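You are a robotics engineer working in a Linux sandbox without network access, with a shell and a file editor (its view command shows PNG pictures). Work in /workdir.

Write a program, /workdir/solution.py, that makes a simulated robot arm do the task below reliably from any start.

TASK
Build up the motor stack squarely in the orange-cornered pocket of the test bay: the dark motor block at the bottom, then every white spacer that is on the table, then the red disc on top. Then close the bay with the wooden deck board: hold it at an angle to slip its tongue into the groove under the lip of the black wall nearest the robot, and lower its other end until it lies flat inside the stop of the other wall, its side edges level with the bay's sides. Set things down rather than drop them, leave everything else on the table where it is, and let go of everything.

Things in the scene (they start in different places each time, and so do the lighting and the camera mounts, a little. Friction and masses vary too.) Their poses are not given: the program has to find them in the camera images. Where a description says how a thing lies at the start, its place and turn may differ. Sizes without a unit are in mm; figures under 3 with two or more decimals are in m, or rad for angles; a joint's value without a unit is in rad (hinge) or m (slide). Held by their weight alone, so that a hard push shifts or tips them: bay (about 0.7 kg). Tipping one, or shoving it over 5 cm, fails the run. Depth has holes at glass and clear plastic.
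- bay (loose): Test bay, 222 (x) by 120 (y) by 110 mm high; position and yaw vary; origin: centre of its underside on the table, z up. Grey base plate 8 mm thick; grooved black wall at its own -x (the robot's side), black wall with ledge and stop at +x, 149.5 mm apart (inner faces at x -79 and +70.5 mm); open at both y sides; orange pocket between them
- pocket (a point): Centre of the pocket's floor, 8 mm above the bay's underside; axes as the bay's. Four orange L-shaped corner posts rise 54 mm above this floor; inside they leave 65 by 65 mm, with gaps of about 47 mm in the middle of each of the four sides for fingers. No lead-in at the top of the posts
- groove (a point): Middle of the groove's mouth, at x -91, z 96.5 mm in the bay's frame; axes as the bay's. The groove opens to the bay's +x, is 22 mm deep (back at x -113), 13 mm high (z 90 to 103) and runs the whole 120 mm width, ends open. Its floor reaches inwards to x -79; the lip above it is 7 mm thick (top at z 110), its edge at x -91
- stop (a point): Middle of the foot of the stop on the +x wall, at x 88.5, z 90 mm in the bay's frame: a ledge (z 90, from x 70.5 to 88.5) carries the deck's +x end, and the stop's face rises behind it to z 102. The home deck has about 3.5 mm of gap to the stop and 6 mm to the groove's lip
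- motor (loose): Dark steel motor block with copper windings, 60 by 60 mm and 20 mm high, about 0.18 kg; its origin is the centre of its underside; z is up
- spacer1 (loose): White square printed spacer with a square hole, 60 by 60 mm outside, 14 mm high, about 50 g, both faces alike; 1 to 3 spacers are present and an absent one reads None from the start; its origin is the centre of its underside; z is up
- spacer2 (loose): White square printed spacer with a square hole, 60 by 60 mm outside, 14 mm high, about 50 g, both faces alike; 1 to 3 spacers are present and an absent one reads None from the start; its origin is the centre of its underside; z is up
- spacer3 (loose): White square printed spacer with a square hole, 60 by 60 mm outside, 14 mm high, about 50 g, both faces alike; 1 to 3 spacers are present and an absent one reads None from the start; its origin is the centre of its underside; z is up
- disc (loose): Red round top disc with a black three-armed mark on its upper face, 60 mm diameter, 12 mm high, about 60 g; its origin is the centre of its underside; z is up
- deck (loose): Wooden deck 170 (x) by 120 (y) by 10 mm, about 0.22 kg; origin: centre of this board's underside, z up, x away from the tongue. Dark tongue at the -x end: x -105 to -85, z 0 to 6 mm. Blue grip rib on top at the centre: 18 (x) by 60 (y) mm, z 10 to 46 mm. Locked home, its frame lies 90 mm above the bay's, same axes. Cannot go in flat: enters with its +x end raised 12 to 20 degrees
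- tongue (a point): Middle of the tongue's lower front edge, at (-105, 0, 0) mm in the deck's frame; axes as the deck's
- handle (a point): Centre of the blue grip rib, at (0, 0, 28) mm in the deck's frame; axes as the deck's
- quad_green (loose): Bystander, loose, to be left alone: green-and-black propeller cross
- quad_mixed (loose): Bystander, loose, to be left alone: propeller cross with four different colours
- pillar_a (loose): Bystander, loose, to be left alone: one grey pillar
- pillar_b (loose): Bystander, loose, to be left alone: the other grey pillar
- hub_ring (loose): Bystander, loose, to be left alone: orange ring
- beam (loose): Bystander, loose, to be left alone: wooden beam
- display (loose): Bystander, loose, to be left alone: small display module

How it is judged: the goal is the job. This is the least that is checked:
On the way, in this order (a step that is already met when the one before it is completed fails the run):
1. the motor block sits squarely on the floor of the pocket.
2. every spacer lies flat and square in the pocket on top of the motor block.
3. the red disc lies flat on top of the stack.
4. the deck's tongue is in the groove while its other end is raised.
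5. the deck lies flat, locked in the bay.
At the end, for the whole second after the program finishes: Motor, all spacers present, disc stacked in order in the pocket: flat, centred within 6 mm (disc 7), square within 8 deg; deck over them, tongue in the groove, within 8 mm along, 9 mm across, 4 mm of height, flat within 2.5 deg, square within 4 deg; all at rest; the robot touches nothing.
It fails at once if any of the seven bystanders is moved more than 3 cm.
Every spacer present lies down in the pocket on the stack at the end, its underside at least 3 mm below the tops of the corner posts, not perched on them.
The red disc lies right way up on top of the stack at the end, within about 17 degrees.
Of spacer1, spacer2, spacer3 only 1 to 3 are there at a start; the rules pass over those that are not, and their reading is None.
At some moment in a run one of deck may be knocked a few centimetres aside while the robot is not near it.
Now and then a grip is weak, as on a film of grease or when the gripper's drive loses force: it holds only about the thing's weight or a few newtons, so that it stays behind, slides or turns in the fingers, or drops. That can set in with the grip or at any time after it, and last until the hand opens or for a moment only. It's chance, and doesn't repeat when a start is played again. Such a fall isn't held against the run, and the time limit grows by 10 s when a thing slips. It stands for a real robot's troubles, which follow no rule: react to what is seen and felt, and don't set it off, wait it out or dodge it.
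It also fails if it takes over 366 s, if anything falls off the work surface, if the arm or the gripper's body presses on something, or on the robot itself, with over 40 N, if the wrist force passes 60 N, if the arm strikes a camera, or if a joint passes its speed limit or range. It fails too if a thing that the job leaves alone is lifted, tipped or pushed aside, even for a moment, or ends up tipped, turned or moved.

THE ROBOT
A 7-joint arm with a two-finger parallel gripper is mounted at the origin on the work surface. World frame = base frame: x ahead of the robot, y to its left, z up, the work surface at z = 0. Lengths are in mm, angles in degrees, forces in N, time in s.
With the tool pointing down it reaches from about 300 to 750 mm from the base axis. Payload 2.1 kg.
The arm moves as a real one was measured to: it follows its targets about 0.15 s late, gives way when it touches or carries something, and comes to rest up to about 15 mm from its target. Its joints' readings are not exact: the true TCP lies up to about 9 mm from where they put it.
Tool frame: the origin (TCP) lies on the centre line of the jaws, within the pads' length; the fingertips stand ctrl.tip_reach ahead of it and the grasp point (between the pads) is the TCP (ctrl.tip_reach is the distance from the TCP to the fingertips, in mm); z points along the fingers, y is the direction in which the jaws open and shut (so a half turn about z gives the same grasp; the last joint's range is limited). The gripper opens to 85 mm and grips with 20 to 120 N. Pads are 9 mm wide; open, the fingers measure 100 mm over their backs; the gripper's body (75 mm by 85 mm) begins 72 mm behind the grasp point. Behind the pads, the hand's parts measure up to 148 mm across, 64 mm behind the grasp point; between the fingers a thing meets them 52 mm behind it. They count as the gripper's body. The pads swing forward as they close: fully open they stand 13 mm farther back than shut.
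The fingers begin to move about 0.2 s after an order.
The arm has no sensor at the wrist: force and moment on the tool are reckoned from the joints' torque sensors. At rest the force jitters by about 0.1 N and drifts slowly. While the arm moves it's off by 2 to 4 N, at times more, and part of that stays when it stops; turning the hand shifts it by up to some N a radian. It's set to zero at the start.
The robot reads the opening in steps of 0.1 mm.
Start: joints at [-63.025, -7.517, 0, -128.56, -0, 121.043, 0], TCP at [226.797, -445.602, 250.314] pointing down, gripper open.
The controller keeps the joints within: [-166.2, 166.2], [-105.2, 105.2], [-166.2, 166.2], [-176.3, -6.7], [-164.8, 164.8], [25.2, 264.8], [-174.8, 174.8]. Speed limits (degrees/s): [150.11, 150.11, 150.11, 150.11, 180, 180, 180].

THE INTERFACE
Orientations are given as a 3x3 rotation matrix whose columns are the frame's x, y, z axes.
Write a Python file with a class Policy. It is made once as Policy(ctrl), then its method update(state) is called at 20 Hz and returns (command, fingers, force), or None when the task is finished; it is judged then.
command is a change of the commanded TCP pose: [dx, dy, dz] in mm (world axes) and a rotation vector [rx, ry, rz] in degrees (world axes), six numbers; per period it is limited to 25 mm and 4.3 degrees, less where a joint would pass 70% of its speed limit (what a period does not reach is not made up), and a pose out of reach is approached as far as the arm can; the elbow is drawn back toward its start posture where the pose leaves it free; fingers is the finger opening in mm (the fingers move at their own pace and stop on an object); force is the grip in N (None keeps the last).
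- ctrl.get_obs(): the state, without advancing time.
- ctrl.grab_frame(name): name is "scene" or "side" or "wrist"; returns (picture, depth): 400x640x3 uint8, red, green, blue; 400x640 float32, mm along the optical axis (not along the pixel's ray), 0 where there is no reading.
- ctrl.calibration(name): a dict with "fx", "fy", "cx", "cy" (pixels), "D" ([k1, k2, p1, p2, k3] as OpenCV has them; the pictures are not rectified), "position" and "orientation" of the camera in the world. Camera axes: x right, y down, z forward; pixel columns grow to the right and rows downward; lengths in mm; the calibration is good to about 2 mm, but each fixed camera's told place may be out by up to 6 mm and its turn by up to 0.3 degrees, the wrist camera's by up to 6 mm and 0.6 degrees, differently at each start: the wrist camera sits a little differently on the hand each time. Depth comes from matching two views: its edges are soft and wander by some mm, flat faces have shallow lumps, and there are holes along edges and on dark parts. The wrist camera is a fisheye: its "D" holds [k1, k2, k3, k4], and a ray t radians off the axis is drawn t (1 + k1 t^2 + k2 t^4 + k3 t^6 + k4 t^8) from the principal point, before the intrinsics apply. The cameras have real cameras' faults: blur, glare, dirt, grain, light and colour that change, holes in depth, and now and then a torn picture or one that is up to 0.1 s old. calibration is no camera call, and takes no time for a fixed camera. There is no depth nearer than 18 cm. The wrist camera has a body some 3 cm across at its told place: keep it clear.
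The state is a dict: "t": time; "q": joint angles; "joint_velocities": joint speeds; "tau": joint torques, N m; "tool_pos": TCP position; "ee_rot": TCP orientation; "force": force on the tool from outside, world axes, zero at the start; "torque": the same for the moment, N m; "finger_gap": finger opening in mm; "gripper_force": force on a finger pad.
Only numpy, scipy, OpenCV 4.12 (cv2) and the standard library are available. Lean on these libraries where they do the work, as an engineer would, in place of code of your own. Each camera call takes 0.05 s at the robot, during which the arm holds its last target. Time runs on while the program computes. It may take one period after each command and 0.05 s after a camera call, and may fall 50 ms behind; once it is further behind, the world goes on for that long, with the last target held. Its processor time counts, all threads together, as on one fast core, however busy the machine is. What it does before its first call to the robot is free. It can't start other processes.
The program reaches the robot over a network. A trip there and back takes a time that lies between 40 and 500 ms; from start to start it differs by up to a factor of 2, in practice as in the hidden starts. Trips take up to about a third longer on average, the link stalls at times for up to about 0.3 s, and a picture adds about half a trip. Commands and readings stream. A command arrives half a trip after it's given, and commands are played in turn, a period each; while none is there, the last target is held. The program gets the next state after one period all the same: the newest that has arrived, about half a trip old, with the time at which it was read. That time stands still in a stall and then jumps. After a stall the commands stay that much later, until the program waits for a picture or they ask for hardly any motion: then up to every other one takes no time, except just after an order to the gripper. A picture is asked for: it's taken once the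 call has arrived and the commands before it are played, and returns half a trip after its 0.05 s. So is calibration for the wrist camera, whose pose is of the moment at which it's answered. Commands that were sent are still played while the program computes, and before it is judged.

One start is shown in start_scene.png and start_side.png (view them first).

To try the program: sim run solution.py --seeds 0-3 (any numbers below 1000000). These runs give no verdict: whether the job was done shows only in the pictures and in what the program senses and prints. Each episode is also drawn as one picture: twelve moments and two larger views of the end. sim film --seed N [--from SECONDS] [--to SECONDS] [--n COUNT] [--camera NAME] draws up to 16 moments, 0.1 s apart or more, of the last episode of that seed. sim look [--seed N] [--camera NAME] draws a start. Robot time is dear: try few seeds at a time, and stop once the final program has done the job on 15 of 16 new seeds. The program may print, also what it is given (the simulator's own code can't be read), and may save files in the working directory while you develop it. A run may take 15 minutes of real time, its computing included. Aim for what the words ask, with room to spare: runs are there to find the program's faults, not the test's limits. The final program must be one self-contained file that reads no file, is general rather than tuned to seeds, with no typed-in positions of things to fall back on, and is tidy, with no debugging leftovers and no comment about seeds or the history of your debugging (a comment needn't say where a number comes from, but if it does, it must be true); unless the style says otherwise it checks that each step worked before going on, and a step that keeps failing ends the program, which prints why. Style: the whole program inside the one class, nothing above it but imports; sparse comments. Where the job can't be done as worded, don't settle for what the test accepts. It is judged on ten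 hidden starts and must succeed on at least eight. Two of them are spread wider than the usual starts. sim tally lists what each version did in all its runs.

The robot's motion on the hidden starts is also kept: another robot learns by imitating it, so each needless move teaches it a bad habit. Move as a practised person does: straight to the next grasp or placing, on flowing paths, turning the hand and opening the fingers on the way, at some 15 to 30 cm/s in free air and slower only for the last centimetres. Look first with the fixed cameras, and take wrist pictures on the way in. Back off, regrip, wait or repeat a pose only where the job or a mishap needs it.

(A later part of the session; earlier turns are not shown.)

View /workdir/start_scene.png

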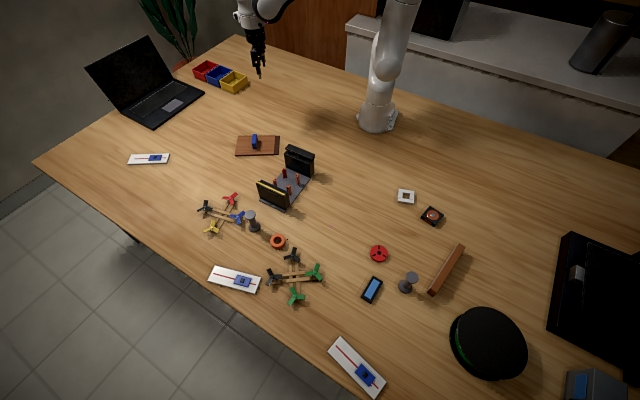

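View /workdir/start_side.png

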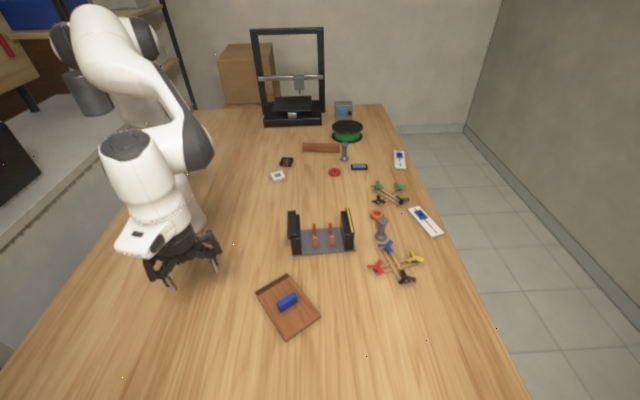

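```bash
cd /workdir && sim tally; ls -la solution.py; sha256sum solution.py; python3 -m py_compile solution.py && echo ok
```

```bash
cd /workdir && sed -n 1,460p solution.py
```

```bash
cd /workdir && sed -n '461,$p' solution.py
```

```text
versions 1-7: 27 runs
version 8, dev.py: 2 runs, on seeds 2,4; peak wrist force 14 N, highest fall 0 mm, largest shift of a thing to be left alone 0 mm
version 9, dev.py: 4 runs, on seeds 4-7; peak wrist force 14 N, highest fall 0 mm, largest shift of a thing to be left alone 0 mm
version 10, dev.py: 4 runs, on seeds 8-11; peak wrist force 14 N, highest fall 0 mm, largest shift of a thing to be left alone 0 mm
version 11, drop.py: 3 runs, on seeds 0-1,3; peak wrist force 28 N, highest fall 53 mm, largest shift of a thing to be left alone 0 mm
version 12, drop.py: 3 runs, on seeds 0-1,3; peak wrist force 60 N, highest fall 90 mm, largest shift of a thing to be left alone 0 mm
version 13, drop.py: 3 runs, on seeds 0-1,3; peak wrist force 0 N, highest fall 0 mm, largest shift of a thing to be left alone 0 mm
version 14, drop.py: 3 runs, on seeds 0-1,3; peak wrist force 11 N, highest fall 89 mm, largest shift of a thing to be left alone 0 mm
version 15, drop.py: 3 runs, on seeds 0-1,3; peak wrist force 30 N, highest fall 32 mm, largest shift of a thing to be left alone 0 mm
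version 16, drop.py: 2 runs, on seeds 0-1; peak wrist force 27 N, highest fall 11 mm, largest shift of a thing to be left alone 0 mm
version 17, solution.py: 8 runs, on seeds 100-107; peak wrist force 13 N, highest fall 0 mm, largest shift of a thing to be left alone 0 mm
version 18, dev.py: 1 runs, on seeds 105; peak wrist force 13 N, highest fall 0 mm, largest shift of a thing to be left alone 0 mm
version 19, solution.py as it stands: 16 runs, on seeds 200-215; peak wrist force 15 N, highest fall 0 mm, largest shift of a thing to be left alone 0 mm
-rw-r--r-- 1 agent agent 49576 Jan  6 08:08 solution.py
8fc1198f5a011b821453703f1a93262b33643638820df3a68c57c4c2d5d67edd  solution.py
ok
```

```text
from contextlib import suppress
from itertools import chain, islice, product
from operator import itemgetter
from types import SimpleNamespace

import cv2
import numpy as np
from scipy import ndimage
from scipy.spatial import cKDTree
from scipy.spatial.transform import Rotation


class Policy:
    """Stacks the parts in the pocket and closes the bay. Steps are generators that yield once per period."""

    DT = 0.05
    DOWN = np.diag([1.0, -1.0, -1.0])
    HEIGHT = {"motor": 20.0, "spacer": 14.0, "disc": 12.0, "deck": 10.0, "bay": 62.0}
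    WIDTH = {"motor": 60.0, "spacer": 60.0, "disc": 60.0, "deck": 18.0}
    WEIGHT = {"motor": 1.8, "spacer": 0.5, "disc": 0.6, "deck": 2.2}
    GRASP_HEIGHT = {"motor": 19.5, "spacer": 17.5, "disc": 17.0, "deck": 35.0}
    SYMMETRY = {"motor": 90, "spacer": 90, "disc": 1, "deck": 360}
    BOUNDS = {"motor": ((-30, -30, 0), (30, 30, 20)), "spacer": ((-30, -30, 0), (30, 30, 14)),
              "disc": ((-30, -30, 0), (30, 30, 12)), "deck": ((-105, -60, 0), (85, 60, 46)),
              "bay": ((-119, -60, 0), (103, 60, 110))}
    FLOOR, POST_TOP, LEDGE = 8.0, 62.0, 90.0
    TRIES = 6
    WORKSPACE = (480.0, 0.0, 0.0), (290, 620)

    LINKS = [(0, 333, 0), (0, 0, -90), (0, 316, 90), (82.5, 0, 90), (-82.5, 384, -90), (0, 0, 90), (88, 107, 90)]
    TOOL_LENGTH = 172.426
    START = [-63.025, -7.517, 0, -128.56, 0, 121.043, 0]

    # Straight pieces of the open gripper's outline in the tool frame, measured from wrist pictures.
    GRIPPER_EDGES = [
        (-13.0, 70.3, -82.6, -13.4, 71.9, -68.8), (-13.4, 69.7, -62.2, -12.8, 64.8, -60.7),
        (-7.5, 63.5, -58.0, -7.4, 57.8, -55.5), (-16.9, 50.4, -62.8, -16.6, 45.4, -61.7),
        (-8.9, 42.3, -51.7, -10.0, 42.6, -19.2), (-18.0, 29.4, -74.8, -18.2, 21.4, -84.2),
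        (-10.4, 13.0, -73.3, -9.0, -1.4, -73.6), (-9.9, -5.4, -73.5, -10.4, -12.9, -73.5),
        (-17.8, -18.8, -86.7, -17.8, -23.5, -81.1), (5.9, -45.3, -38.2, 6.3, -45.9, -2.5),
        (-16.8, -45.1, -60.0, -16.4, -49.5, -61.9), (-6.8, -61.4, -55.4, -6.5, -67.0, -56.6),
        (-12.6, -65.9, -59.8, -12.2, -72.5, -61.3), (-12.0, -73.1, -69.1, -11.7, -70.9, -91.2),
    ]

    # Arm model for the feed-forward, in SI units: (at the flange, at the joints).
    SPRING = np.repeat([682, 13.0], 3), [40, 30, 50, 25, 35, 25, 10]
    DAMPER = np.repeat([38, 1.9], 3), [4.8, 6.8, 6.3, 5.6, 3.7, 2.1, 1.8]
    MASS = np.repeat([1.8, 0], 3), [0.33, 1.0, 0.38, 0.09, 0.06, 0.1, 0.01]
    WRIST_MASS = 2.7
    FRICTION = 0.92 * np.array([0.8, 1.07, 0.72, 0.93, 0.75, 0.88, 0.43])
    SAG = np.array([-0.04, -1.16, -0.04, 0.86, 0.08, 0.02, 0.1])

    class Mishap(Exception):
        pass

    def __init__(self, ctrl):
        cv2.setNumThreads(1)
        self.ctrl, self.state = ctrl, None
        self.shapes = self.build_shapes()
        self.joints, self.rates = np.array(self.START), np.zeros(7)
        self.sent = self.kinematics()[0]
        self.goal = self.goal_for(self.sent)
        self.trail = [self.sent] * 14  # recent goals; the readings lag behind them
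        self.trim, self.free = np.zeros(6), np.ones(6)  # integrated error, and the axes on which it may grow
        self.slack = np.zeros(7)  # the way each joint last turned
        self.opening, self.grip, self.load = 80.0, 50.0, 0.0
        self.carried, self.held = None, None
        self.failed_yaws, self.regripped = [], False
        self.stack, self.fix = [], np.eye(4)
        self.job = self.run()

    def update(self, state):
        self.state = state
        try:
            next(self.job)
        except StopIteration:
            return None
        except self.Mishap as why:
            print(f"Giving up: {why}")
            return None
        return self.servo(), self.opening, self.grip

    # The job

    def run(self):
        self.calibrate_wrist()
        self.survey()
        for kind in ("motor", "spacer", "disc", "deck"):
            while self.loose[kind]:
                self.loose[kind].sort(key=lambda T: np.linalg.norm(T[:2, 3] - self.bay[:2, 3]))
                yield from self.install(kind, self.loose[kind].pop(0))
                self.stack.append(kind)
        print("The stack is built and the bay is closed.")

    def calibrate_wrist(self):
        """Correct the wrist camera's told place by where it sees the gripper."""
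        self.lens, hand = self.ctrl.calibration("wrist"), self.hand()
        self.mount = np.linalg.inv(hand) @ self.frame(self.lens["orientation"], self.lens["position"])
        for _ in range(3):
            view = self.make_view(*self.ctrl.grab_frame("wrist"), self.lens, hand @ self.mount, hand[:3, 3])
            view.T = self.mount
            seen, offset = self.fit(view, "gripper", np.eye(4), (3, 3, 3, 0.3, 0.3, 0.3), searches=(8, 5, 3, 2, 1.5))
            if seen > 0.65:
                self.mount = np.linalg.inv(offset) @ self.mount
                return
        print("The gripper's outline is unclear; using the wrist camera's told place.")

    def survey(self):
        for _ in range(3):
            views = self.fixed_views()
            self.loose = {kind: self.locate(views, kind)[:3 if kind == "spacer" else 1] for kind in self.HEIGHT}
            missing = [kind for kind, found in self.loose.items() if not found]
            if not missing:
                break
        else:
            raise self.Mishap(f"no {' or '.join(missing)} in sight")
        bay = self.loose.pop("bay")[0]
        fits = [self.fit(view, "bay", bay, (8, 8, 0.1, 6, 0.1, 0.1), searches=(3, 2, 1.5))[1] for view in views]
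        self.bay = self.nudged(bay, np.mean([self.difference(T, bay) for T in fits], axis=0))
        self.loose["deck"] = [self.tongue_end(views, *self.loose["deck"])]
        points = np.vstack([view.points for view in views])
        points = points[(points[:, 2] > 12) & (points[:, 2] < 200) & (np.hypot(points[:, 0], points[:, 1]) > 200)]
        points = points[cKDTree(points).query_ball_point(points, 12, return_length=True) > 4]
        for kind, T in [("bay", self.bay), *self.lying()]:
            points = points[self.distance(points, T, self.BOUNDS[kind]) > (40 if kind == "bay" else 18)]
        self.clutter = points[np.unique(points // 10, axis=0, return_index=True)[1]]

    def install(self, kind, T):
        home, self.failed_yaws, self.regripped = T, [], False
        for attempt in range(self.TRIES):
            try:
                yield from self.pick(kind, T, attempt > 0)
                yield from self.close_bay() if kind == "deck" else self.stack_up(kind)
                return
            except self.Mishap as why:
                print(f"{self.state['t']:.0f} s: {why}.")
            spot = self.state["tool_pos"].copy()
            yield from self.brake()
            self.regripped = self.holding()
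            if self.regripped:
                may_have_pushed_bay = kind == "deck" and np.linalg.norm(spot[:2] - self.bay[:2, 3]) < 60
                spot = yield from self.put_back(home)
                if may_have_pushed_bay:
                    yield from self.look_down_on(self.bay[:3, 3], kind)
            T = yield from self.search(kind, spot)
            if self.seated(kind, T):
                return
        raise self.Mishap(f"the {kind} is not in place after {self.TRIES} tries")

    def seat(self, kind):
        return self.LEDGE if kind == "deck" else self.FLOOR + sum(self.HEIGHT[k] for k in self.stack)

    def seated(self, kind, T):
        x, y, z, *turn = self.difference(np.linalg.inv(self.bay) @ T, self.pose(z=self.seat(kind)))
        period = self.SYMMETRY[kind]
        skew = (turn[2] + period / 2) % period - period / 2
        limits = (6.5, 7, 3, 2, 3) if kind == "deck" else (5, 5, 3, 4, 15)
        return np.all(np.abs([x, y, z, np.hypot(*turn[:2]), skew]) < limits)

    # Picking up

    def pick(self, kind, T, retry):
        in_bay = np.linalg.norm((T - self.bay)[:2, 3]) < 50
        self.grip, back = (90.0, 90) if kind == "deck" else (50.0, 65)
        hand, opening = self.grasp(kind, T)
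        yield from self.travel(self.goal_for(hand @ self.pose(z=-back)), opening)
        view = yield from self.look()
        turns = np.arange(-36, 37, 6)
        yaws = {"motor": [0] if in_bay else turns, "spacer": turns, "disc": [0], "deck": np.r_[turns, turns + 180]}
        seen, closer = self.spot(view, kind, T, 80 if kind == "deck" else 36, yaws[kind])
        if seen > 0.45 or seen > 0.2 and self.support(view, kind, closer) > 0.8:
            T = closer
        elif not retry:
            raise self.Mishap(f"the {kind} is not where it was seen")
        hand, self.opening = self.grasp(kind, T, keep_turn=True)
        above, there = (self.goal_for(np.linalg.inv(view.fix) @ hand @ self.pose(z=z)) for z in (10 - back, 0))
        if self.room(hand, self.obstacles()) > 6:
            yield from self.move(above, there, overlap=0.85 if np.linalg.norm(above - self.goal) < 22 else 0.55)
        else:
            yield from self.feel_way(above, there)
        opening = self.opening
        yield from self.squeeze(kind)
        if self.state["gripper_force"] < 0.3 * self.grip:
            print(f"The grip on the {kind} feels weak; gripping again.")
            yield from self.release(opening)
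            yield from self.squeeze(kind)
        if kind != "deck":
            T = T @ self.pose(yaw=self.heading(np.linalg.inv(T) @ hand))
        hand[2, 3] = (view.fix @ self.hand())[2, 3]
        self.carried, self.load, self.held = kind, self.WEIGHT[kind], np.linalg.inv(hand) @ T

    def grasp(self, kind, T, keep_turn=False):
        """The hand pose and opening for a thing that have room around them and need little turning."""
        obstacles, options, lean = self.obstacles(), [], 35 if kind == "deck" else 15
        for turn in {"deck": (-90, 90), "disc": range(0, 360, 10)}.get(kind, range(0, 360, 90)):
            x, y, z, yaw, pitch, roll = self.goal_for(T @ self.tool([0, 0, self.GRASP_HEIGHT[kind] - 10, turn, 0, 0]))
            if abs(yaw - np.degrees(np.arctan2(y, x))) > 160:
                continue
            hand = self.tool([x, y, z, yaw, np.clip(pitch, -lean, lean), roll]) @ self.pose(z=-10)
            cost = abs(yaw - self.goal[3]) * (3 if keep_turn else 0.5) + abs(yaw - self.heading(self.bay)) / 2
            cost += 2 * abs(roll) + 500 * sum(abs(yaw - failed) < 20 for failed in self.failed_yaws)
            for opening, extra in ((56.0, 0),) if kind == "deck" else ((80.0, 0), (69.0, 60)):
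                gaps = self.gaps(hand, obstacles, opening)
                crowding = 12 * (14 - gaps.min(initial=14)) + 60 * np.sqrt(np.sum(np.maximum(4 - gaps, 0)))
                options.append((cost + extra + crowding, hand, opening))
        return min(options, key=itemgetter(0))[1:]

    def feel_way(self, above, there):
        """Enter a cramped grasp slowly, and back out if the hand meets something."""
        yield from self.move(above)
        force = self.state["force"][2]
        for _ in chain(self.move(there, speed=55), self.wait(0.4)):
            yield
            if self.state["force"][2] - force > 6:
                self.failed_yaws.append(self.goal[3])
                yield from self.move(above)
                raise self.Mishap("the hand met something on its way in")

    def squeeze(self, kind):
        """Close the fingers, slowly where they meet the thing, and wait until they stand."""
        width, self.free = self.WIDTH[kind], np.zeros(6)
        for over in (9, 5, 2.5, 1, -0.5, -2, -4):
            self.opening = width + over
            yield
        self.opening, last = 0.0, self.state
        for _ in range(25):
            yield
            if self.state["t"] > last["t"] + 0.08:
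                if last["finger_gap"] - 0.3 < self.state["finger_gap"] < width + 1:
                    break
                last = self.state
        self.free = np.ones(6)
        if not -9 < self.state["finger_gap"] - width < 2:
            self.failed_yaws.append(self.goal[3])
            raise self.Mishap(f"the fingers did not close on the {kind}")

    def holding(self):
        return self.carried is not None and self.state["finger_gap"] > self.WIDTH[self.carried] - 12

    # Placing

    def placing(self, place):
        """The goal that brings the carried thing to a pose in the bay's frame."""
        return self.goal_for(np.linalg.inv(self.fix) @ self.bay @ place @ np.linalg.inv(self.held))

    def carry_to(self, place):
        """Hover at place, and measure the carried thing and the bay in one picture."""
        kind = self.carried
        if -self.held[2, 2] < np.cos(np.radians(10)):
            raise self.Mishap(f"the {kind} sits crooked in the fingers")
        yield from self.travel(self.placing(place))
        view = yield from self.look()
        T = view.hand @ self.held
        if not self.refit_bay(view, [(kind, T)]) and not self.stack:
            raise self.Mishap("the bay cannot be made out")
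        spread = (3, 5, 1, 2, 0.5, 2) if kind == "deck" else (4, 4, 0.3, 0.5, 0.3, 0.1)
        seen, T = self.fit(view, kind, T, spread, self.surroundings(view))
        self.fix = view.fix
        if seen > 0.4:
            self.held = np.linalg.inv(view.hand) @ T
        elif not self.regripped:
            raise self.Mishap(f"the {kind} seems to have turned in the fingers")

    def stack_up(self, kind):
        seat = self.pose(z=self.seat(kind))
        for shift in ((0, 0), (0, 0), (1.8, 0), (-1.8, 0)):
            yield from self.carry_to(self.pose(z=max(self.POST_TOP, seat[2, 3]) + 24))
            mouth = self.POST_TOP - seat[2, 3]
            short = yield from self.lower(self.placing(seat @ self.pose(*shift)), mouth)
            if short < (3.5 if 0 < mouth < 12 else 6):
                break
            print(f"The {kind} caught {short:.0f} mm above its seat; lining up again.")
            if mouth > 12 and abs(short - mouth) < 6:
                self.held[2, 3] += short - mouth
        else:
            raise self.Mishap(f"the {kind} does not go into the pocket")
        yield from self.release(80.0)
        view = yield from self.look(self.fix, settle=0)
        seen, T = self.fit(view, kind, self.bay @ seat, (3, 3, 0.3, 3, 0.1, 0.1), self.surroundings(view), (3, 2, 1.5))
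        if seen < 0.45 or not self.seated(kind, T):
            raise self.Mishap(f"the {kind} does not look seated")

    def tongue_at(self, x, rise, tilt):
        return self.pose(x, 0, self.LEDGE + rise, pitch=-tilt) @ self.pose(x=105)

    def close_bay(self):
        yield from self.unhook()
        yield from self.carry_to(self.tongue_at(-60, 16, 15))
        self.free = np.zeros(6)
        way = (-80, 4, 15), (-103, 1.8, 15), (-107.5, 1.5, 6), (-108, 2, 0)
        yield from self.move(*(self.placing(self.tongue_at(*w)) for w in way), speed=50)
        if (yield from self.lower(self.placing(self.tongue_at(-105.5, 0, 0)))) > 4:
            yield from self.unhook()
            raise self.Mishap("the deck does not lie down")
        yield from self.release(56.0)
        yield from self.move(self.goal + (0, 0, 70, 0, 0, 0))
        view = yield from self.look()
        T = self.bay @ self.pose(z=self.LEDGE)
        self.refit_bay(view, [("deck", T)])
        seen, T = self.fit(view, "deck", T, (5, 5, 1, 3, 1, 1), self.surroundings(view))
        if seen < 0.45 or not self.seated("deck", T):
            raise self.Mishap("the deck does not look locked")

    def unhook(self):
        """Draw the held deck's tongue out of the groove, if it is in there."""
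        x, y, z = self.apply(np.linalg.inv(self.bay) @ self.fix @ self.hand() @ self.held, (-105, 0, 0))
        if -118 < x < -82 and abs(y) < 60 and abs(z - self.LEDGE) < 30:
            rise = max(z - self.LEDGE, 2)
            way = (x, rise, 12), (-78, rise + 2, 15)
            yield from self.move(*(self.placing(self.pose(y=y) @ self.tongue_at(*w)) for w in way), speed=50)
        self.free = np.ones(6)

    def release(self, opening):
        self.carried, self.opening, self.load = None, opening, 0.0
        yield from self.wait(0.45)
        self.free = np.ones(6)

    # After a mishap

    def brake(self):
        step = self.goal_for(self.trail[-1]) - self.goal_for(self.trail[-2])
        self.free = np.ones(6)
        for share in (0.85, 0.65, 0.4, 0.15):
            self.goal = self.goal + share * step
            yield

    def put_back(self, home):
        """Set the carried thing down where it first lay, and return where it left the hand."""
        with suppress(self.Mishap):
            if self.carried != "deck":
                home = self.pose(*home[:3, 3], self.heading(self.grasp(self.carried, home)[0]))
            there = self.goal_for(home @ np.linalg.inv(self.held))
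            there[4:] = np.clip(there[4:], -35, 35)
            yield from self.travel(there + (0, 0, 55, 0, 0, 0))
            yield from self.lower(there, mouth=15)
            yield from self.release(80.0)
        return self.state["tool_pos"].copy()

    def look_down_on(self, spot, kind):
        near_bay = self.distance(spot[None], self.bay, self.BOUNDS["bay"])[0] < 90
        yaw = self.heading(self.bay) if near_bay and kind != "deck" else self.goal[3]
        above = self.pose(*spot[:2], (130 if kind == "deck" else 100) + 65 * near_bay, yaw)
        yield from self.travel(np.r_[self.apply(above, (30, 0, 0)), yaw, 0, 0], 80.0)
        view = yield from self.look(settle=0.5)
        if near_bay:
            self.fix = view.fix
            inside = self.distance(view.points, self.bay, ((-65, -60, 86), (60, 60, 150))) == 0
            self.refit_bay(view, [("deck", self.bay @ self.pose(z=self.LEDGE))] if inside.sum() > 400 else ())
        return view

    def search(self, kind, spot):
        """Find a thing that got away near spot, be it flat on the table, in its seat or leaning on something."""
        if self.state["finger_gap"] > 10 and self.opening == 0:
            yield from self.release(80.0)
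        self.carried, self.load = None, 0.0
        for _ in range(3):
            view = yield from self.look_down_on(spot, kind)
            guesses = [(self.bay @ self.pose(z=self.seat(kind)), 4, 0.3), (self.pose(*spot[:2]), 70, 0.1)]
            guesses += [(T, 45, 1.0) for T in self.new_faces(view, kind, spot)]
            hits = []
            for frame, reach, tilt in guesses:
                seen, T = self.spot(view, kind, frame, reach, range(0, self.SYMMETRY[kind], 9), tilt)
                if kind == "motor":
                    T = max((T @ self.pose(yaw=a) for a in range(0, 90, 3)), key=lambda T: self.support(view, kind, T))
                if T[2, 2] > (0.25 if kind == "deck" else 0.6) and not self.known(T):
                    hits.append((seen * self.support(view, kind, T) * (0.9 if tilt == 1 else 1), T))
            score, T = max(hits, key=itemgetter(0), default=(0, None))
            if score > 0.33:
                if not self.face_up(view, kind, T):
                    raise self.Mishap(f"the {kind} has landed upside down")
                return T
            found = [T for T in self.locate(self.fixed_views(), kind) if not self.known(T)]
            spot = found[0][:3, 3] if found and np.linalg.norm(found[0][:3, 3] - spot) > 20 else self.bay[:3, 3]
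        raise self.Mishap(f"the {kind} cannot be found lying where it can be picked up")

    def face_up(self, view, kind, T):
        points = [(r, 0, self.BOUNDS[kind][1][2]) for r in (0, -13, 13)]
        centre, *beside = self.sample(view, self.pixels(view, self.apply(T, points))[None])[0]
        blue_rib = centre[2] > 1.3 * centre[0]
        black_mark = centre[0] - centre[1] < max(0.15, *(0.8 * (red - green) for red, green, _ in beside))
        return {"deck": blue_rib, "disc": black_mark}.get(kind, True)

    def known(self, T):
        return any(np.linalg.norm((T - other)[:3, 3]) < 20 for _, other in self.lying()) or \
            any(np.linalg.norm((T - other)[:3, 3]) < 8 for _, other in self.stacked())

    def new_faces(self, view, kind, spot):
        """Poses for a thing whose top would be a flat patch of depth that nothing known accounts for."""
        points = view.points[(view.points[:, 2] > 7) & (np.linalg.norm(view.points[:, :2] - spot[:2], axis=1) < 190)]
        for other, T in [("bay", self.bay), *self.stacked(), *self.lying()]:
            for solid in self.shapes[other]:
                points = points[self.distance(points, T, (solid.low.min(0), solid.top.max(0))) > 7]
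        points = points[cKDTree(self.clutter).query(points)[0] > 15]
        random, radius = np.random.default_rng(0), 100 if kind == "deck" else 40
        for _ in range(3):
            if len(points) < 40:
                return
            patches = []
            for centre in random.choice(points, 60):
                near = np.linalg.norm(points - centre, axis=1) < radius
                normal = np.cross(*(random.choice(points[near], 2) - centre))
                patches.append(near & (np.abs((points - centre) @ normal) < 2 * np.linalg.norm(normal)))
            patch = max(patches, key=np.sum)
            if patch.sum() < 30:
                return
            centre = points[patch].mean(0)
            normal = np.linalg.svd(points[patch] - centre, full_matrices=False)[2][2]
            lean = Rotation.align_vectors(normal * np.sign(normal[2]), (0, 0, 1))[0]
            yield self.frame(lean.as_matrix(), centre) @ self.pose(z=-self.HEIGHT[kind])
            points = points[~patch]

    def support(self, view, kind, T):
        """The share of the depth readings across a thing's top that agree with its pose."""
        top = np.linalg.inv(T @ self.pose(z=self.HEIGHT[kind]))
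        points, eye = self.apply(top, view.points), self.apply(top, view.T[:3, 3])
        out = np.abs(eye + (points - eye) * (eye[2] / (eye[2] - points[:, 2:])))[:, :2].max(1)
        inner, outer = {"motor": (0, 31), "spacer": (16, 26), "disc": (0, 20), "deck": (38, 55)}[kind]
        across = (out > inner) & (out < outer)
        return np.sum(np.abs(points[across, 2]) < 4) / max(across.sum(), 20)

    # Keeping clear

    def lying(self):
        return [(kind, T) for kind, poses in self.loose.items() for T in poses]

    def stacked(self):
        levels = np.cumsum([self.FLOOR] + [self.HEIGHT[kind] for kind in self.stack])
        return [(kind, self.bay @ self.pose(z=z)) for kind, z in zip(self.stack, levels)]

    def obstacles(self):
        things = [("bay", self.bay), *self.lying()]
        return np.vstack([self.clutter] + [self.apply(T, s.skin) for kind, T in things for s in self.shapes[kind]])

    @staticmethod
    def distance(points, T, bounds):
        local = (points - T[:3, 3]) @ T[:3, :3]
        return np.linalg.norm(local - np.clip(local, *bounds), axis=1)

    def gaps(self, hand, obstacles, opening):
        """Distances from the hand, its camera and its load to the obstacle points near it."""
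        obstacles, half = obstacles[np.abs(obstacles - hand[:3, 3]).max(1) < 180], opening / 2
        boxes = [(hand, ((-6, -half - 8, -45), (6, half + 8, 14))),
                 (hand, ((-20, -half - 32, -110), (20, half + 32, -45))),
                 (hand, ((-40, -45, -200), (40, 45, -72))),
                 (hand, ((-100, -10, -200), (-40, 50, -130)))]
        if self.carried:
            boxes.append((hand @ self.held, self.BOUNDS[self.carried]))
        return np.min([self.distance(obstacles, T, bounds) for T, bounds in boxes], axis=0)

    def room(self, hand, obstacles):
        return self.gaps(hand, obstacles, self.WIDTH[self.carried] if self.carried else self.opening).min(initial=99)

    # Geometry

    @staticmethod
    def pose(x=0.0, y=0.0, z=0.0, yaw=0.0, pitch=0.0, roll=0.0):
        T = np.eye(4)
        T[:3, :3] = Rotation.from_euler("ZYX", [yaw, pitch, roll], degrees=True).as_matrix()
        T[:3, 3] = x, y, z
        return T
```

```text

    @staticmethod
    def apply(T, points):
        return np.asarray(points, float) @ T[:3, :3].T + T[:3, 3]

    @staticmethod
    def heading(T):
        return np.degrees(np.arctan2(T[1, 0], T[0, 0]))

    @staticmethod
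    def difference(A, B):
        return np.r_[A[:3, 3] - B[:3, 3], Rotation.from_matrix(A[:3, :3] @ B[:3, :3].T).as_rotvec(degrees=True)]

    @staticmethod
    def nudged(T, step):
        T = T.copy()
        T[:3, :3] = Rotation.from_rotvec(step[3:], degrees=True).as_matrix() @ T[:3, :3]
        T[:3, 3] += step[:3]
        return T

    @staticmethod
    def frame(orientation, position):
        return np.vstack([np.c_[orientation, position], (0, 0, 0, 1)])

    def hand(self):
        return self.frame(self.state["ee_rot"], self.state["tool_pos"])

    def tool(self, goal):
        return self.pose(*goal) @ np.diag([1.0, -1, -1, 1])

    def goal_for(self, T):
        return np.r_[T[:3, 3], Rotation.from_matrix(T[:3, :3] @ self.DOWN).as_euler("ZYX", degrees=True)]

    # Arm

    def kinematics(self):
        T, frames = np.eye(4), []
        for (a, d, twist), q in zip(self.LINKS, self.joints):
            T = T @ self.pose(x=a, roll=twist) @ self.pose(z=d, yaw=q)
            frames.append(T)
        axes, origins = np.array(frames)[:, :3, 2], np.array(frames)[:, :3, 3]
        points = self.apply(T, [(0, 0, self.TOOL_LENGTH), (0, 0, 0), (0, 0, -self.LINKS[-1][1])])
        jacobians = [np.vstack([np.cross(axes, p - origins).T / 1000, axes.T]) for p in points]
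        return T @ self.pose(z=self.TOOL_LENGTH), *jacobians

    def servo(self):
        """The command that makes the soft, sticky arm follow self.goal."""
        self.trail = self.trail[1:] + [self.tool(self.goal)]
        weight, units = np.repeat([1, 3], 3), np.repeat([1000, 180 / np.pi], 3)
        error = min((self.difference(T, self.hand()) * weight for T in self.trail[:10]), key=np.linalg.norm)
        error = np.clip(error - np.clip(error, -0.25, 0.25), -3, 3) / weight
        speed = np.linalg.norm(self.difference(self.trail[10], self.trail[4]) * weight) / (6 * self.DT)
        self.trim += self.DT * (1.2 * self.free * error / (1 + (speed / 50) ** 2) - (speed > 120) * 0.3 * self.trim)
        self.trim = np.clip(self.trim, -8 / weight, 8 / weight)

        T, tip, flange, wrist = self.kinematics()
        inverse = np.linalg.pinv(tip, rcond=0.01)
        elbow = (np.eye(7) - inverse @ tip)[:, 2]
        turn = inverse @ (self.difference(self.nudged(self.trail[-1], self.trim), T) / units)
        turn -= 0.36 * self.DT * np.radians(self.joints[2]) * elbow / max(elbow[2], 0.2)
        rates = turn / self.DT
        self.slack = np.clip(self.slack + turn / 0.0004, -1, 1)
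        spring, damper, mass = (flange.T * a @ flange + np.diag(b) for a, b in (self.SPRING, self.DAMPER, self.MASS))
        mass += self.WRIST_MASS * wrist[:3].T @ wrist[:3]
        torque = (mass @ (rates - self.rates) / self.DT + damper @ (rates + self.rates) / 2
                  + self.FRICTION * self.slack + self.SAG + tip[2] * self.load)
        step = self.difference(self.nudged(T, tip @ np.linalg.solve(spring, torque) * units), self.sent)
        step /= max(1, np.linalg.norm(step[:3]) / 24, np.linalg.norm(step[3:]) / 4.2)
        self.joints, self.rates, self.sent = self.joints + np.degrees(turn), rates, self.nudged(self.sent, step)
        return step

    def wait(self, seconds):
        for _ in range(round(seconds / self.DT)):
            yield

    @staticmethod
    def ease(u):
        u = np.clip(u, 0, 1)
        return u ** 3 * (10 - 15 * u + 6 * u * u)

    @staticmethod
    def duration(leg, speed=300.0):
        length, angle = np.linalg.norm(leg[:3]), np.linalg.norm(leg[3:])
        return max(1.7 * length / speed, np.sqrt(length / 110), angle / 41, np.sqrt(angle / 40), 0.3)

    def blend(self, legs):
        """Sum minimum-jerk legs (change, begin, span); where they overlap in time the corner is rounded."""
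        times = np.arange(self.DT, max(begin + span for _, begin, span in legs) + self.DT, self.DT)[:, None]
        return self.goal + sum(leg * self.ease((times - begin) / span) for leg, begin, span in legs)

    def follow(self, path):
        for goal in path:
            self.goal = goal
            yield
            if self.carried and not self.holding():
                raise self.Mishap(f"the {self.carried} slipped out of the fingers")

    def move(self, *goals, speed=300.0, overlap=0.5):
        legs, end, last = [], 0.0, 0.0
        for leg in np.diff([self.goal, *goals], axis=0):
            span = self.duration(leg, speed)
            legs.append((leg, end - overlap * min(span, last), span))
            end, last = legs[-1][1] + span, span
        yield from self.follow(self.blend(legs))

    def arcs(self, goal):
        up = np.eye(6)[2]
        across = (goal - self.goal) * (1 - up)
        for height in max(self.goal[2], goal[2]) + np.arange(0, 130, 16):
            rise, fall = up * (height - self.goal[2]), up * (goal[2] - height)
            rising, crossing, falling = map(self.duration, (rise, across, fall))
            for lead, glide, tail in ((0.25, 0.75, 0), (0.25, 0, 0.25), (0.45, 0, 0.4)):
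                begin, span = lead * rising * (rise[2] > 3), max(falling, glide * crossing)
                end = max(begin + crossing + tail * falling * (fall[2] < -3), 0.8 * rising + span)
                yield self.blend([(rise, 0, rising), (across, begin, crossing), (fall, end - span, span)])

    def travel(self, goal, opening=None):
        """Go to goal on the lowest arc that clears what stands in the way, setting the fingers en route."""
        obstacles = self.obstacles()
        ends = [(g, self.room(self.tool(g), obstacles)) for g in (self.goal, goal)]

        def clear(p):
            needed = min(20, *(room - 3 + 0.2 * np.linalg.norm(p[:2] - g[:2]) for g, room in ends))
            return np.linalg.norm(np.delete(p - self.goal, 2)) < 3 or self.room(self.tool(p), obstacles) > needed

        for path in self.arcs(goal):
            if all(map(clear, path[::2])):
                break
        yield from self.follow(path[:len(path) // 2])
        self.opening = opening or self.opening
        yield from self.follow(path[len(path) // 2:])

    def lower(self, seat, mouth=None):
        """Go down until something bears the load, slowly past a mouth that far above seat; returns the height left."""
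        start, speed, states = self.goal.copy(), 0.0, [self.state] * 3
        self.free[2] = 0
        while (left := self.goal[2] - seat[2]) > -13:
            limit = 18 + 5 * max(left - 3, 0)
            if mouth is not None:
                limit = min(limit, 28 + 6 * max(abs(left - mouth + 2) - 7, 0))
            lined_up = self.ease((start[2] - self.goal[2]) / max(start[2] - seat[2] - max(mouth or 0, 0) - 6, 2))
            speed = min(speed + 300 * self.DT, limit, 90)
            goal = start + (seat - start) * lined_up
            goal[2] = self.goal[2] - speed * self.DT
            yield from self.follow([goal])
            states.append(self.state)
            before, now = states[-3], self.state
            push = now["force"][2] - np.median([s["force"][2] for s in states])
            stalled = before["tool_pos"][2] - now["tool_pos"][2] < 9 * (now["t"] - before["t"])
            if push > 3 and stalled and now["tool_pos"][2] - self.trail[-9][2, 3] > 0.5 or push > 20:
                break
        height = self.state["tool_pos"][2]
        yield from self.follow(np.linspace(self.goal, np.r_[self.goal[:2], height - 1, self.goal[3:]], 4)[1:])
        return height - seat[2]

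    # Models: upright convex prisms, coloured in shares of the table's colour

    @staticmethod
    def prism(outline, z0, z1, colour, edged=True, in_glare=None):
        along = np.roll(outline, -1, 0) - outline
        sides = np.c_[along[:, 1], -along[:, 0], np.zeros(len(along))]
        low, top = (np.c_[outline, np.full(len(outline), z)] for z in (z0, z1))
        lines = [(a, b, 1.0 if z1 > 9 else 0.4) for a, b in zip(top, np.roll(top, -1, 0))]
        if z1 - z0 > 1:
            lines += [(a, b, 0.25) for a, b in zip(low, np.roll(low, -1, 0))]
        if z1 - z0 > 30:
            lines += [(a, b, 0.6) for a, b in zip(low, top)]
        marks = []
        for a, b, weight in lines if edged else []:
            length = np.linalg.norm(b - a)
            count = max(1, round(length / 6))
            marks += [[*(a + (b - a) * (i + 0.5) / count), *((b - a) / length), weight] for i in range(count)]
        axes = [np.linspace(a, b, round((b - a) / 7) + 1) for a, b in zip(low.min(0), top.max(0))]
        grid = np.stack(np.meshgrid(*axes), axis=-1).reshape(-1, 3)
        skin = grid[((grid == top.max(0)) | (grid == low.min(0))).any(1)]
        return SimpleNamespace(low=low, top=top, skin=skin, marks=np.reshape(marks, (-1, 7)),
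                               colours=np.array([colour, in_glare or colour]),
                               normals=np.vstack([sides, (0, 0, 1), (0, 0, -1)]),
                               offsets=np.r_[(sides * low).sum(1), z1, -z0])

    def build_shapes(self):
        def box(x0, x1, y0, y1, *rest):
            (x0, x1), (y0, y1) = sorted((x0, x1)), sorted((y0, y1))
            return self.prism(np.array([(x0, y0), (x1, y0), (x1, y1), (x0, y1)], float), *rest)

        def drum(radius, *rest):
            angles = np.linspace(0, 2 * np.pi, 24 if radius > 15 else 12, endpoint=False)
            return self.prism(radius * np.c_[np.cos(angles), np.sin(angles)], *rest)

        def frame(*rest):
            return [box(*span, *rest) for s in (-1, 1)
                    for span in ((-30, 30, 13.2 * s, 30 * s), (13.2 * s, 30 * s, -13.2, 13.2))]

        black, unknown = (0.17, 0.2, 0.3), (np.nan,) * 3
        posts = [box(sx * a, sx * 36.5, sy * b, sy * 36.5, 8, 62, (1.0, 0.55, 0.4))
                 for sx in (-1, 1) for sy in (-1, 1) for a, b in ((32.5, 23.5), (23.5, 32.5))]
        walls = [box(x0, x1, -60, 60, z0, z1, black, False) for x0, x1, z0, z1 in (
            (-119.5, -79, 8, 90), (-119.5, -113, 90, 103), (-119.5, -91, 103, 110),
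            (70.5, 98.5, 8, 90), (88.5, 98.5, 90, 102))]
        tops = [box(-113, -79, -60, 60, 90, 90.1, (0.05, 0.06, 0.1)),
                box(-119.5, -91, -60, 60, 110, 110.1, (0.3, 0.35, 0.48), True, (0.9, 1.15, 1.6)),
                box(70.5, 88.5, -60, 60, 90, 90.1, black),
                box(88.5, 98.5, -60, 60, 102, 102.1, (1.1, 1.25, 0.7))]
        return {
            "motor": [box(-30, 30, -30, 30, 0, 6, (0.9, 0.9, 0.9), False),
                      box(-30, 30, -30, 30, 6, 20, (0.27, 0.3, 0.42), True, (0.5, 0.55, 0.8)),
                      drum(22.5, 20, 20.2, (1.0, 0.7, 0.6), True, (1.45, 1.2, 1.25)),
                      drum(8.5, 20.2, 20.4, (0.95, 1.2, 1.6), True, (1.45, 1.7, 2.3))],
            "spacer": frame(0, 13.9, (0.9, 1.0, 1.2), False) + frame(13.9, 14, (1.15, 1.45, 2.0)),
            "disc": [drum(30, 0, 12, (0.95, 0.3, 0.42), True, (1.1, 0.8, 1.15)),
                     drum(6.7, 12, 12.2, black, True, (0.8, 0.8, 1.1))],
            "deck": [box(-105, -85, -60, 60, 0, 6, (0.35, 0.28, 0.3)),
                     box(-85, 85, -60, 60, 0, 10, (0.7, 0.57, 0.55)),
                     box(-9, 9, -30, 30, 10, 46, (0.2, 0.4, 1.4))],
            "bay": [box(-119, 103, -60, 60, 0, 8, (0.4, 0.5, 0.8), False), *posts, *walls, *tops],
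            "finger": [box(-8, 8, -6, 6, -60, 6, unknown, False), box(-17, 17, -4, 28, -100, -60, unknown, False),
                       box(-17, 17, -20, -4, -100, -74, unknown, False)],
            "palm": [box(-40, 40, -75, 75, -170, -106, unknown, False)],
        }

    def faces(self, kind, T, eye, glare):
        """The faces of a thing that are turned to the eye, back to front."""
        eye = self.apply(np.linalg.inv(T), eye)

        def order(solid):
            return solid.low[0, 2], -np.linalg.norm(np.clip(eye, solid.low.min(0), solid.low.max(0)) - eye)

        for solid in sorted(self.shapes[kind], key=order):
            low, top = self.apply(T, solid.low), self.apply(T, solid.top)
            colour = solid.colours[glare]
            for i in np.flatnonzero((solid.normals @ eye > solid.offsets)[:-2]):
                j = (i + 1) % len(low)
                yield np.array([low[i], low[j], top[j], top[i]]), 0.6 * colour
            yield top, colour

    def cast(self, things, eye, points):
        """Number of the first solid on the ray to each point, counted through all things; -1 for the table."""
        hits = [np.full(len(points), 50.0)]
        for kind, T in things:
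            origin, rays = (eye - T[:3, 3]) @ T[:3, :3], (points - eye) @ T[:3, :3]
            for solid in self.shapes[kind]:
                slope = rays @ solid.normals.T + 1e-12
                t = (solid.offsets - solid.normals @ origin) / slope
                enter, leave = np.where(slope < 0, t, 0).max(1), np.where(slope > 0, t, np.inf).min(1)
                hits.append(np.where(enter < leave, enter, np.inf))
        return np.argmin(hits, axis=0) - 1

    # Vision

    def pixels(self, view, points):
        p, lens = (points - view.T[:3, 3]) @ view.T[:3, :3], view.lens
        if len(lens["D"]) == 4:
            r = np.hypot(p[..., 0], p[..., 1]) + 1e-9
            t = np.arctan2(r, p[..., 2])
            scale = t * np.polyval([*lens["D"][::-1], 1], t * t) / r
        else:
            scale = 1 / p[..., 2]
        return p[..., :2] * scale[..., None] * (lens["fx"], lens["fy"]) + (lens["cx"], lens["cy"])

    @staticmethod
    def sample(view, uv):
        return cv2.remap(view.image, uv.astype(np.float32), None, cv2.INTER_LINEAR, borderMode=cv2.BORDER_REPLICATE)

    def make_view(self, image, depth, lens, T, pivot):
        """A picture whose camera pose is corrected, about pivot, so that the table in it lies at z = 0."""
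        v, u = 2 * np.array(np.nonzero(depth[::2, ::2]))
        K = np.array([[lens["fx"], 0, lens["cx"]], [0, lens["fy"], lens["cy"]], [0, 0, 1]])
        model = cv2.fisheye if len(lens["D"]) == 4 else cv2
        rays = model.undistortPoints(np.c_[u, v][:, None].astype(float), K, np.asarray(lens["D"], float))[:, 0]
        points = self.apply(T, np.c_[rays, np.ones(len(u))] * depth[v, u, None]) - pivot
        near = np.hypot(points[:, 0], points[:, 1]) < 500
        A, plane = np.c_[points[:, :2], np.ones(len(u))], np.array([0, 0, -pivot[2]])
        for band in (25, 10, 6, 4):
            table = near & (np.abs(points[:, 2] - A @ plane) < band)
            plane = np.linalg.lstsq(A[table], points[table, 2], rcond=None)[0]
        level = self.pose(*pivot[:2], -plane[2], 0, np.degrees(plane[0]), -np.degrees(plane[1]))
        fix = level @ self.pose(*np.negative(pivot))
        colour = np.median(image[v, u][table], axis=0).astype(np.float32) + 2
        return SimpleNamespace(image=image / colour, table=colour, lens=lens, T=fix @ T, fix=fix,
                               points=self.apply(level, points), gripper=[])

    def fixed_views(self):
        views = []
        for name in ("scene", "side"):
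            lens = self.ctrl.calibration(name)
            T = self.frame(lens["orientation"], lens["position"])
            views.append(self.make_view(*self.ctrl.grab_frame(name), lens, T, self.WORKSPACE[0]))
        return views

    def look(self, fix=None, settle=0.15):
        yield from self.wait(settle)
        image, depth = self.ctrl.grab_frame("wrist")
        self.state = self.ctrl.get_obs()
        self.trail = [self.trail[-1]] * len(self.trail)
        hand, gap = self.hand(), self.state["finger_gap"]
        view = self.make_view(image, depth, self.lens, hand @ self.mount, hand[:3, 3])
        view.hand = (view.fix if fix is None else fix) @ hand
        view.T = view.hand @ self.mount
        finger = self.pose(y=gap / 2 + 5, z=np.interp(gap, (18, 57, 85), (13, 8.5, 0)))
        view.gripper = [("palm", view.hand)] + [("finger", view.hand @ self.pose(yaw=a) @ finger) for a in (0, 180)]
        return view

    def locate(self, views, kind):
        """Poses of the things of a kind that lie on the table, the likeliest first."""
        large = kind in ("bay", "deck")
        yaws = range(-48, 49, 6) if kind == "bay" else range(0, self.SYMMETRY[kind], 10)
        groups = []
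        for view in views:
            for score, T in islice(self.match(view, kind, *self.WORKSPACE, yaws, 8 if large else 5), 5):
                group = next((g for g in groups if np.linalg.norm(g[0][1][:2, 3] - T[:2, 3]) < 32), None)
                if group is None:
                    groups.append(group := [])
                group.append((score, T))
        found = []
        for group in groups:
            scores, poses = zip(*sorted(group, key=itemgetter(0), reverse=True))
            poses[0][:3, 3] = np.mean([T[:3, 3] for s, T in group if s > scores[0] - 0.25], axis=0)
            if scores[0] > (0.66 if kind == "spacer" else 0.5):
                found.append((scores[0] + 0.5 * max((*scores[1:], 0.45)), poses[0]))
        return [T for _, T in sorted(found, key=itemgetter(0), reverse=True)]

    def surroundings(self, view):
        return [*view.gripper, ("bay", self.bay), *self.stacked()]

    def refit_bay(self, view, others=()):
        others = [*view.gripper, *self.stacked(), *others]
        if "deck" in dict(others):
            seen, bay = self.fit(view, "bay", self.bay, (2, 0.8, 0.2, 0.2, 0.1, 0.1), others)
        else:
            fits = []
            for shift in product((0, -20, 20), repeat=2):
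                guess = self.bay @ self.pose(*shift)
                fits.append(self.fit(view, "bay", guess, (10, 10, 0.3, 5, 0.1, 0.1), others, (10, 5, 3, 2, 1.5)))
                if fits[-1][0] > 0.55:
                    break
            seen, bay = max(fits, key=itemgetter(0))
        if seen > 0.35:
            self.bay = bay
        return seen > 0.35

    def spot(self, view, kind, frame, reach, yaws, tilt=0.1):
        """Find a thing in a wrist picture, resting on frame's x-y plane within reach of its origin."""
        back = np.linalg.inv(frame)
        local = SimpleNamespace(image=view.image, lens=view.lens, T=back @ view.T,
                                gripper=[(k, back @ T) for k, T in view.gripper])
        _, T = next(self.match(local, kind, (0, 0, 0), reach, yaws, 5 if kind == "deck" else 3))
        if kind == "deck":
            T = self.tongue_end([local], T)
        return self.fit(view, kind, frame @ T, (5, 5, 0.2, 5, tilt, tilt), self.surroundings(view), (4, 2.5, 2, 1.5))

    def tongue_end(self, views, T):
        """The deck's pose or its half turn, whichever puts the dark tongue at the right end."""
        def score(T):
            yaws = self.heading(T) + np.arange(-8, 9, 4)
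            return sum(next(self.match(view, "deck", T[:3, 3], 24, yaws, 4))[0] for view in views)

        return max(T, T @ self.pose(yaw=180), key=score)

    def match(self, view, kind, centre, reach, yaws, cell):
        """Correlate drawings of a thing with the picture around centre; yields (score, pose), best first."""
        eye, level = view.T[:3, 3], np.add(centre, [0, 0, self.HEIGHT[kind]])
        n = round({"bay": 190, "deck": 130}.get(kind, 45) / cell)
        reach = np.round(np.broadcast_to(reach, 2) / cell)
        x, y = np.meshgrid(*(np.arange(-r - n, r + n + 1) * cell for r in reach))
        grid = np.dstack([x, y, 0 * x]) + level
        picture = np.minimum(self.sample(view, self.pixels(view, grid)), 2.5)
        picture[self.cast(view.gripper, eye, grid.reshape(-1, 3)).reshape(x.shape) >= 0] = 1
        mix = np.float32([[1, -1, 0], [0, -0.6, 0.6], [0.25, 0.25, 0.1]])
        picture = cv2.transform(picture, mix)
        looks = list(product((0, 1) if kind == "motor" else (0,), yaws))
        scores = []
        for glare, yaw in looks:
            drawing = np.ones((6 * n + 3, 6 * n + 3, 3), np.float32)
            for corners, colour in self.faces(kind, self.pose(*centre, yaw), eye, glare):
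                flat = eye + (corners - eye) * ((level[2] - eye[2]) / (corners[:, 2:] - eye[2]))
                polygon = np.round((flat - level)[:, :2] * 3 / cell + 3 * n + 1).astype(np.int32)
                cv2.fillConvexPoly(drawing, polygon, colour.tolist())
            drawing = cv2.transform(cv2.blur(drawing, (5, 5))[1::3, 1::3], mix)
            scores.append(cv2.matchTemplate(picture, drawing, cv2.TM_CCOEFF_NORMED))
        best, which = np.max(scores, axis=0), np.argmax(scores, axis=0)
        while True:
            _, score, _, (u, v) = cv2.minMaxLoc(best)
            yield score, self.pose(*(centre[:2] + ((u, v) - reach) * cell), centre[2], looks[which[v, u]][1])
            cv2.circle(best, (u, v), round(50 / cell), -1, -1)

    def outline(self, view, kind, T, others):
        """Points on a thing's visible edges, a point just outside each, the colour steps there and a weight."""
        if kind == "gripper":
            return self.gripper_outline()
        things, eye, solids = [(kind, T), *others], view.T[:3, 3], self.shapes[kind]
        marks = np.vstack([s.marks for s in solids])
        owner = np.repeat(np.arange(len(solids)), [len(s.marks) for s in solids])
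        points = self.apply(T, marks[:, :3])
        across = np.cross(marks[:, 3:6] @ T[:3, :3].T, points - eye)
        length = np.linalg.norm(across, axis=1)
        across, weight = across / length[:, None], marks[:, 6] * length / np.linalg.norm(points - eye, axis=1)
        hits = self.cast(things, eye, np.vstack([points + d * across for d in (-2.5, -0.3, 0.3, 2.5)])).reshape(4, -1)
        flip = hits[1] != owner
        hits, across = np.where(flip, hits[::-1], hits), np.where(flip[:, None], -across, across)
        colours = np.array([s.colours for k, _ in things for s in self.shapes[k]] + [np.ones((2, 3))])[hits]
        steps = colours[1] - colours[2]
        sizes, wider = np.linalg.norm([steps, colours[0] - colours[3]], axis=3)
        keep = (hits[1] == owner) & (sizes[:, 0] > 0.2) & (wider[:, 0] > 0.2)
        if kind == "motor":  # its shiny steel stands out surely only against the table
            keep &= (owner != 1) | (hits[3] < 1)
        if kind == "spacer" and T[2, 3] > 20:  # off the table its sides may be as bright as its top
            keep &= (hits[2] < 0) | (hits[2] >= len(solids))
        points = marks[keep, :3]
        return points, points + across[keep] @ T[:3, :3], steps[keep] / sizes[keep, :, None], weight[keep]

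    def gripper_outline(self):
        starts, ends = np.split(np.repeat(self.GRIPPER_EDGES, 6, axis=0), 2, axis=1)
        points = starts + (ends - starts) * np.tile(np.linspace(0, 1, 6), len(self.GRIPPER_EDGES))[:, None]
        outward = np.cross(ends - starts, points - self.mount[:3, 3])
        outward /= np.linalg.norm(outward, axis=1, keepdims=True)
        return points, points + outward, np.tile((-0.8, -0.55, -0.2), (len(points), 1, 1)), np.ones(len(points))

    def fit(self, view, kind, guess, spread, others=(), searches=(6, 3, 2, 1.5)):
        """Pull a thing's outline onto the picture's edges; spread is the doubt in guess, in the thing's own axes."""
        x, spread = np.zeros(8), np.r_[spread, 0.5 if kind in ("motor", "spacer") else 0.2, 0.8]
        for i, search in enumerate(searches):
            T = guess @ self.pose(*x[:6])
            if i < 2:
                points, outside, steps, weight = self.outline(view, kind, T, others)
                if len(points) < 8:
                    return 0.0, guess
            uv = self.pixels(view, self.apply(T, points))
            normal = self.pixels(view, self.apply(T, outside)) - uv
            normal /= np.linalg.norm(normal, axis=1, keepdims=True)
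            offsets = np.arange(-2 * search - 3, 2 * search + 3.1, 0.25)
            lines = uv[:, None] + offsets[:, None] * normal[:, None]
            strips = sum(self.sample(view, lines + (normal[:, ::-1] * (d, -d))[:, None]) for d in (-1, 0, 1)) / 3
            clipped = np.clip((strips * view.table - 225) / 25, 0, 1).mean(2)
            strips = strips ** 2 / (2 * strips.mean(1, keepdims=True) + 0.05)
            edge = -ndimage.gaussian_filter1d(np.einsum("nkc,ngc->ngk", strips, steps), 3, order=1).min(1)
            peaks = (edge == ndimage.maximum_filter1d(edge, 3)) & (edge > 0.002)
            merit = np.sqrt(np.abs(edge)) * peaks * np.exp(-0.5 * (offsets / search) ** 2)
            rows, best = np.arange(len(uv)), merit.argmax(1)
            strength = np.maximum(edge[rows, best], 0) * (merit.max(1) > 0)
            strength = np.minimum(strength / (0.6 * np.percentile(strength, 70) + 0.002), 1)
            # Two more unknowns: how far blur, and a clipped bright side, shift an edge.
            bleed = -np.tanh(ndimage.gaussian_filter1d(strips.mean(2), 3, order=1)[rows, best] / 0.005)
            shifts = np.c_[bleed, bleed * ndimage.maximum_filter1d(clipped, 21)[rows, best]]
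            moved = [self.pixels(view, self.apply(guess @ self.pose(*(x[:6] + d)), points)) for d in np.eye(6)]
            J = np.c_[((moved - uv) * normal).sum(2).T, shifts]
            target, miss = offsets[best] - shifts @ (-0.6, 1.4) + J[:, :6] @ x[:6], np.zeros(len(uv))
            for _ in range(8):
                w = weight * strength / (1 + (miss / (0.3 * search)) ** 2)
                x = np.linalg.solve(J.T * w @ J + np.diag(spread ** -2.0), J.T * w @ target)
                miss = target - J @ x
        washed_out = clipped[:, np.abs(offsets) < 2.5].min(1) > 0.45
        weight = weight * np.where(washed_out & (strength < 0.6), 0.15, 1)
        return np.average((np.abs(miss) < 1.2) & (strength > 0.3), weights=weight), guess @ self.pose(*x[:6])
```

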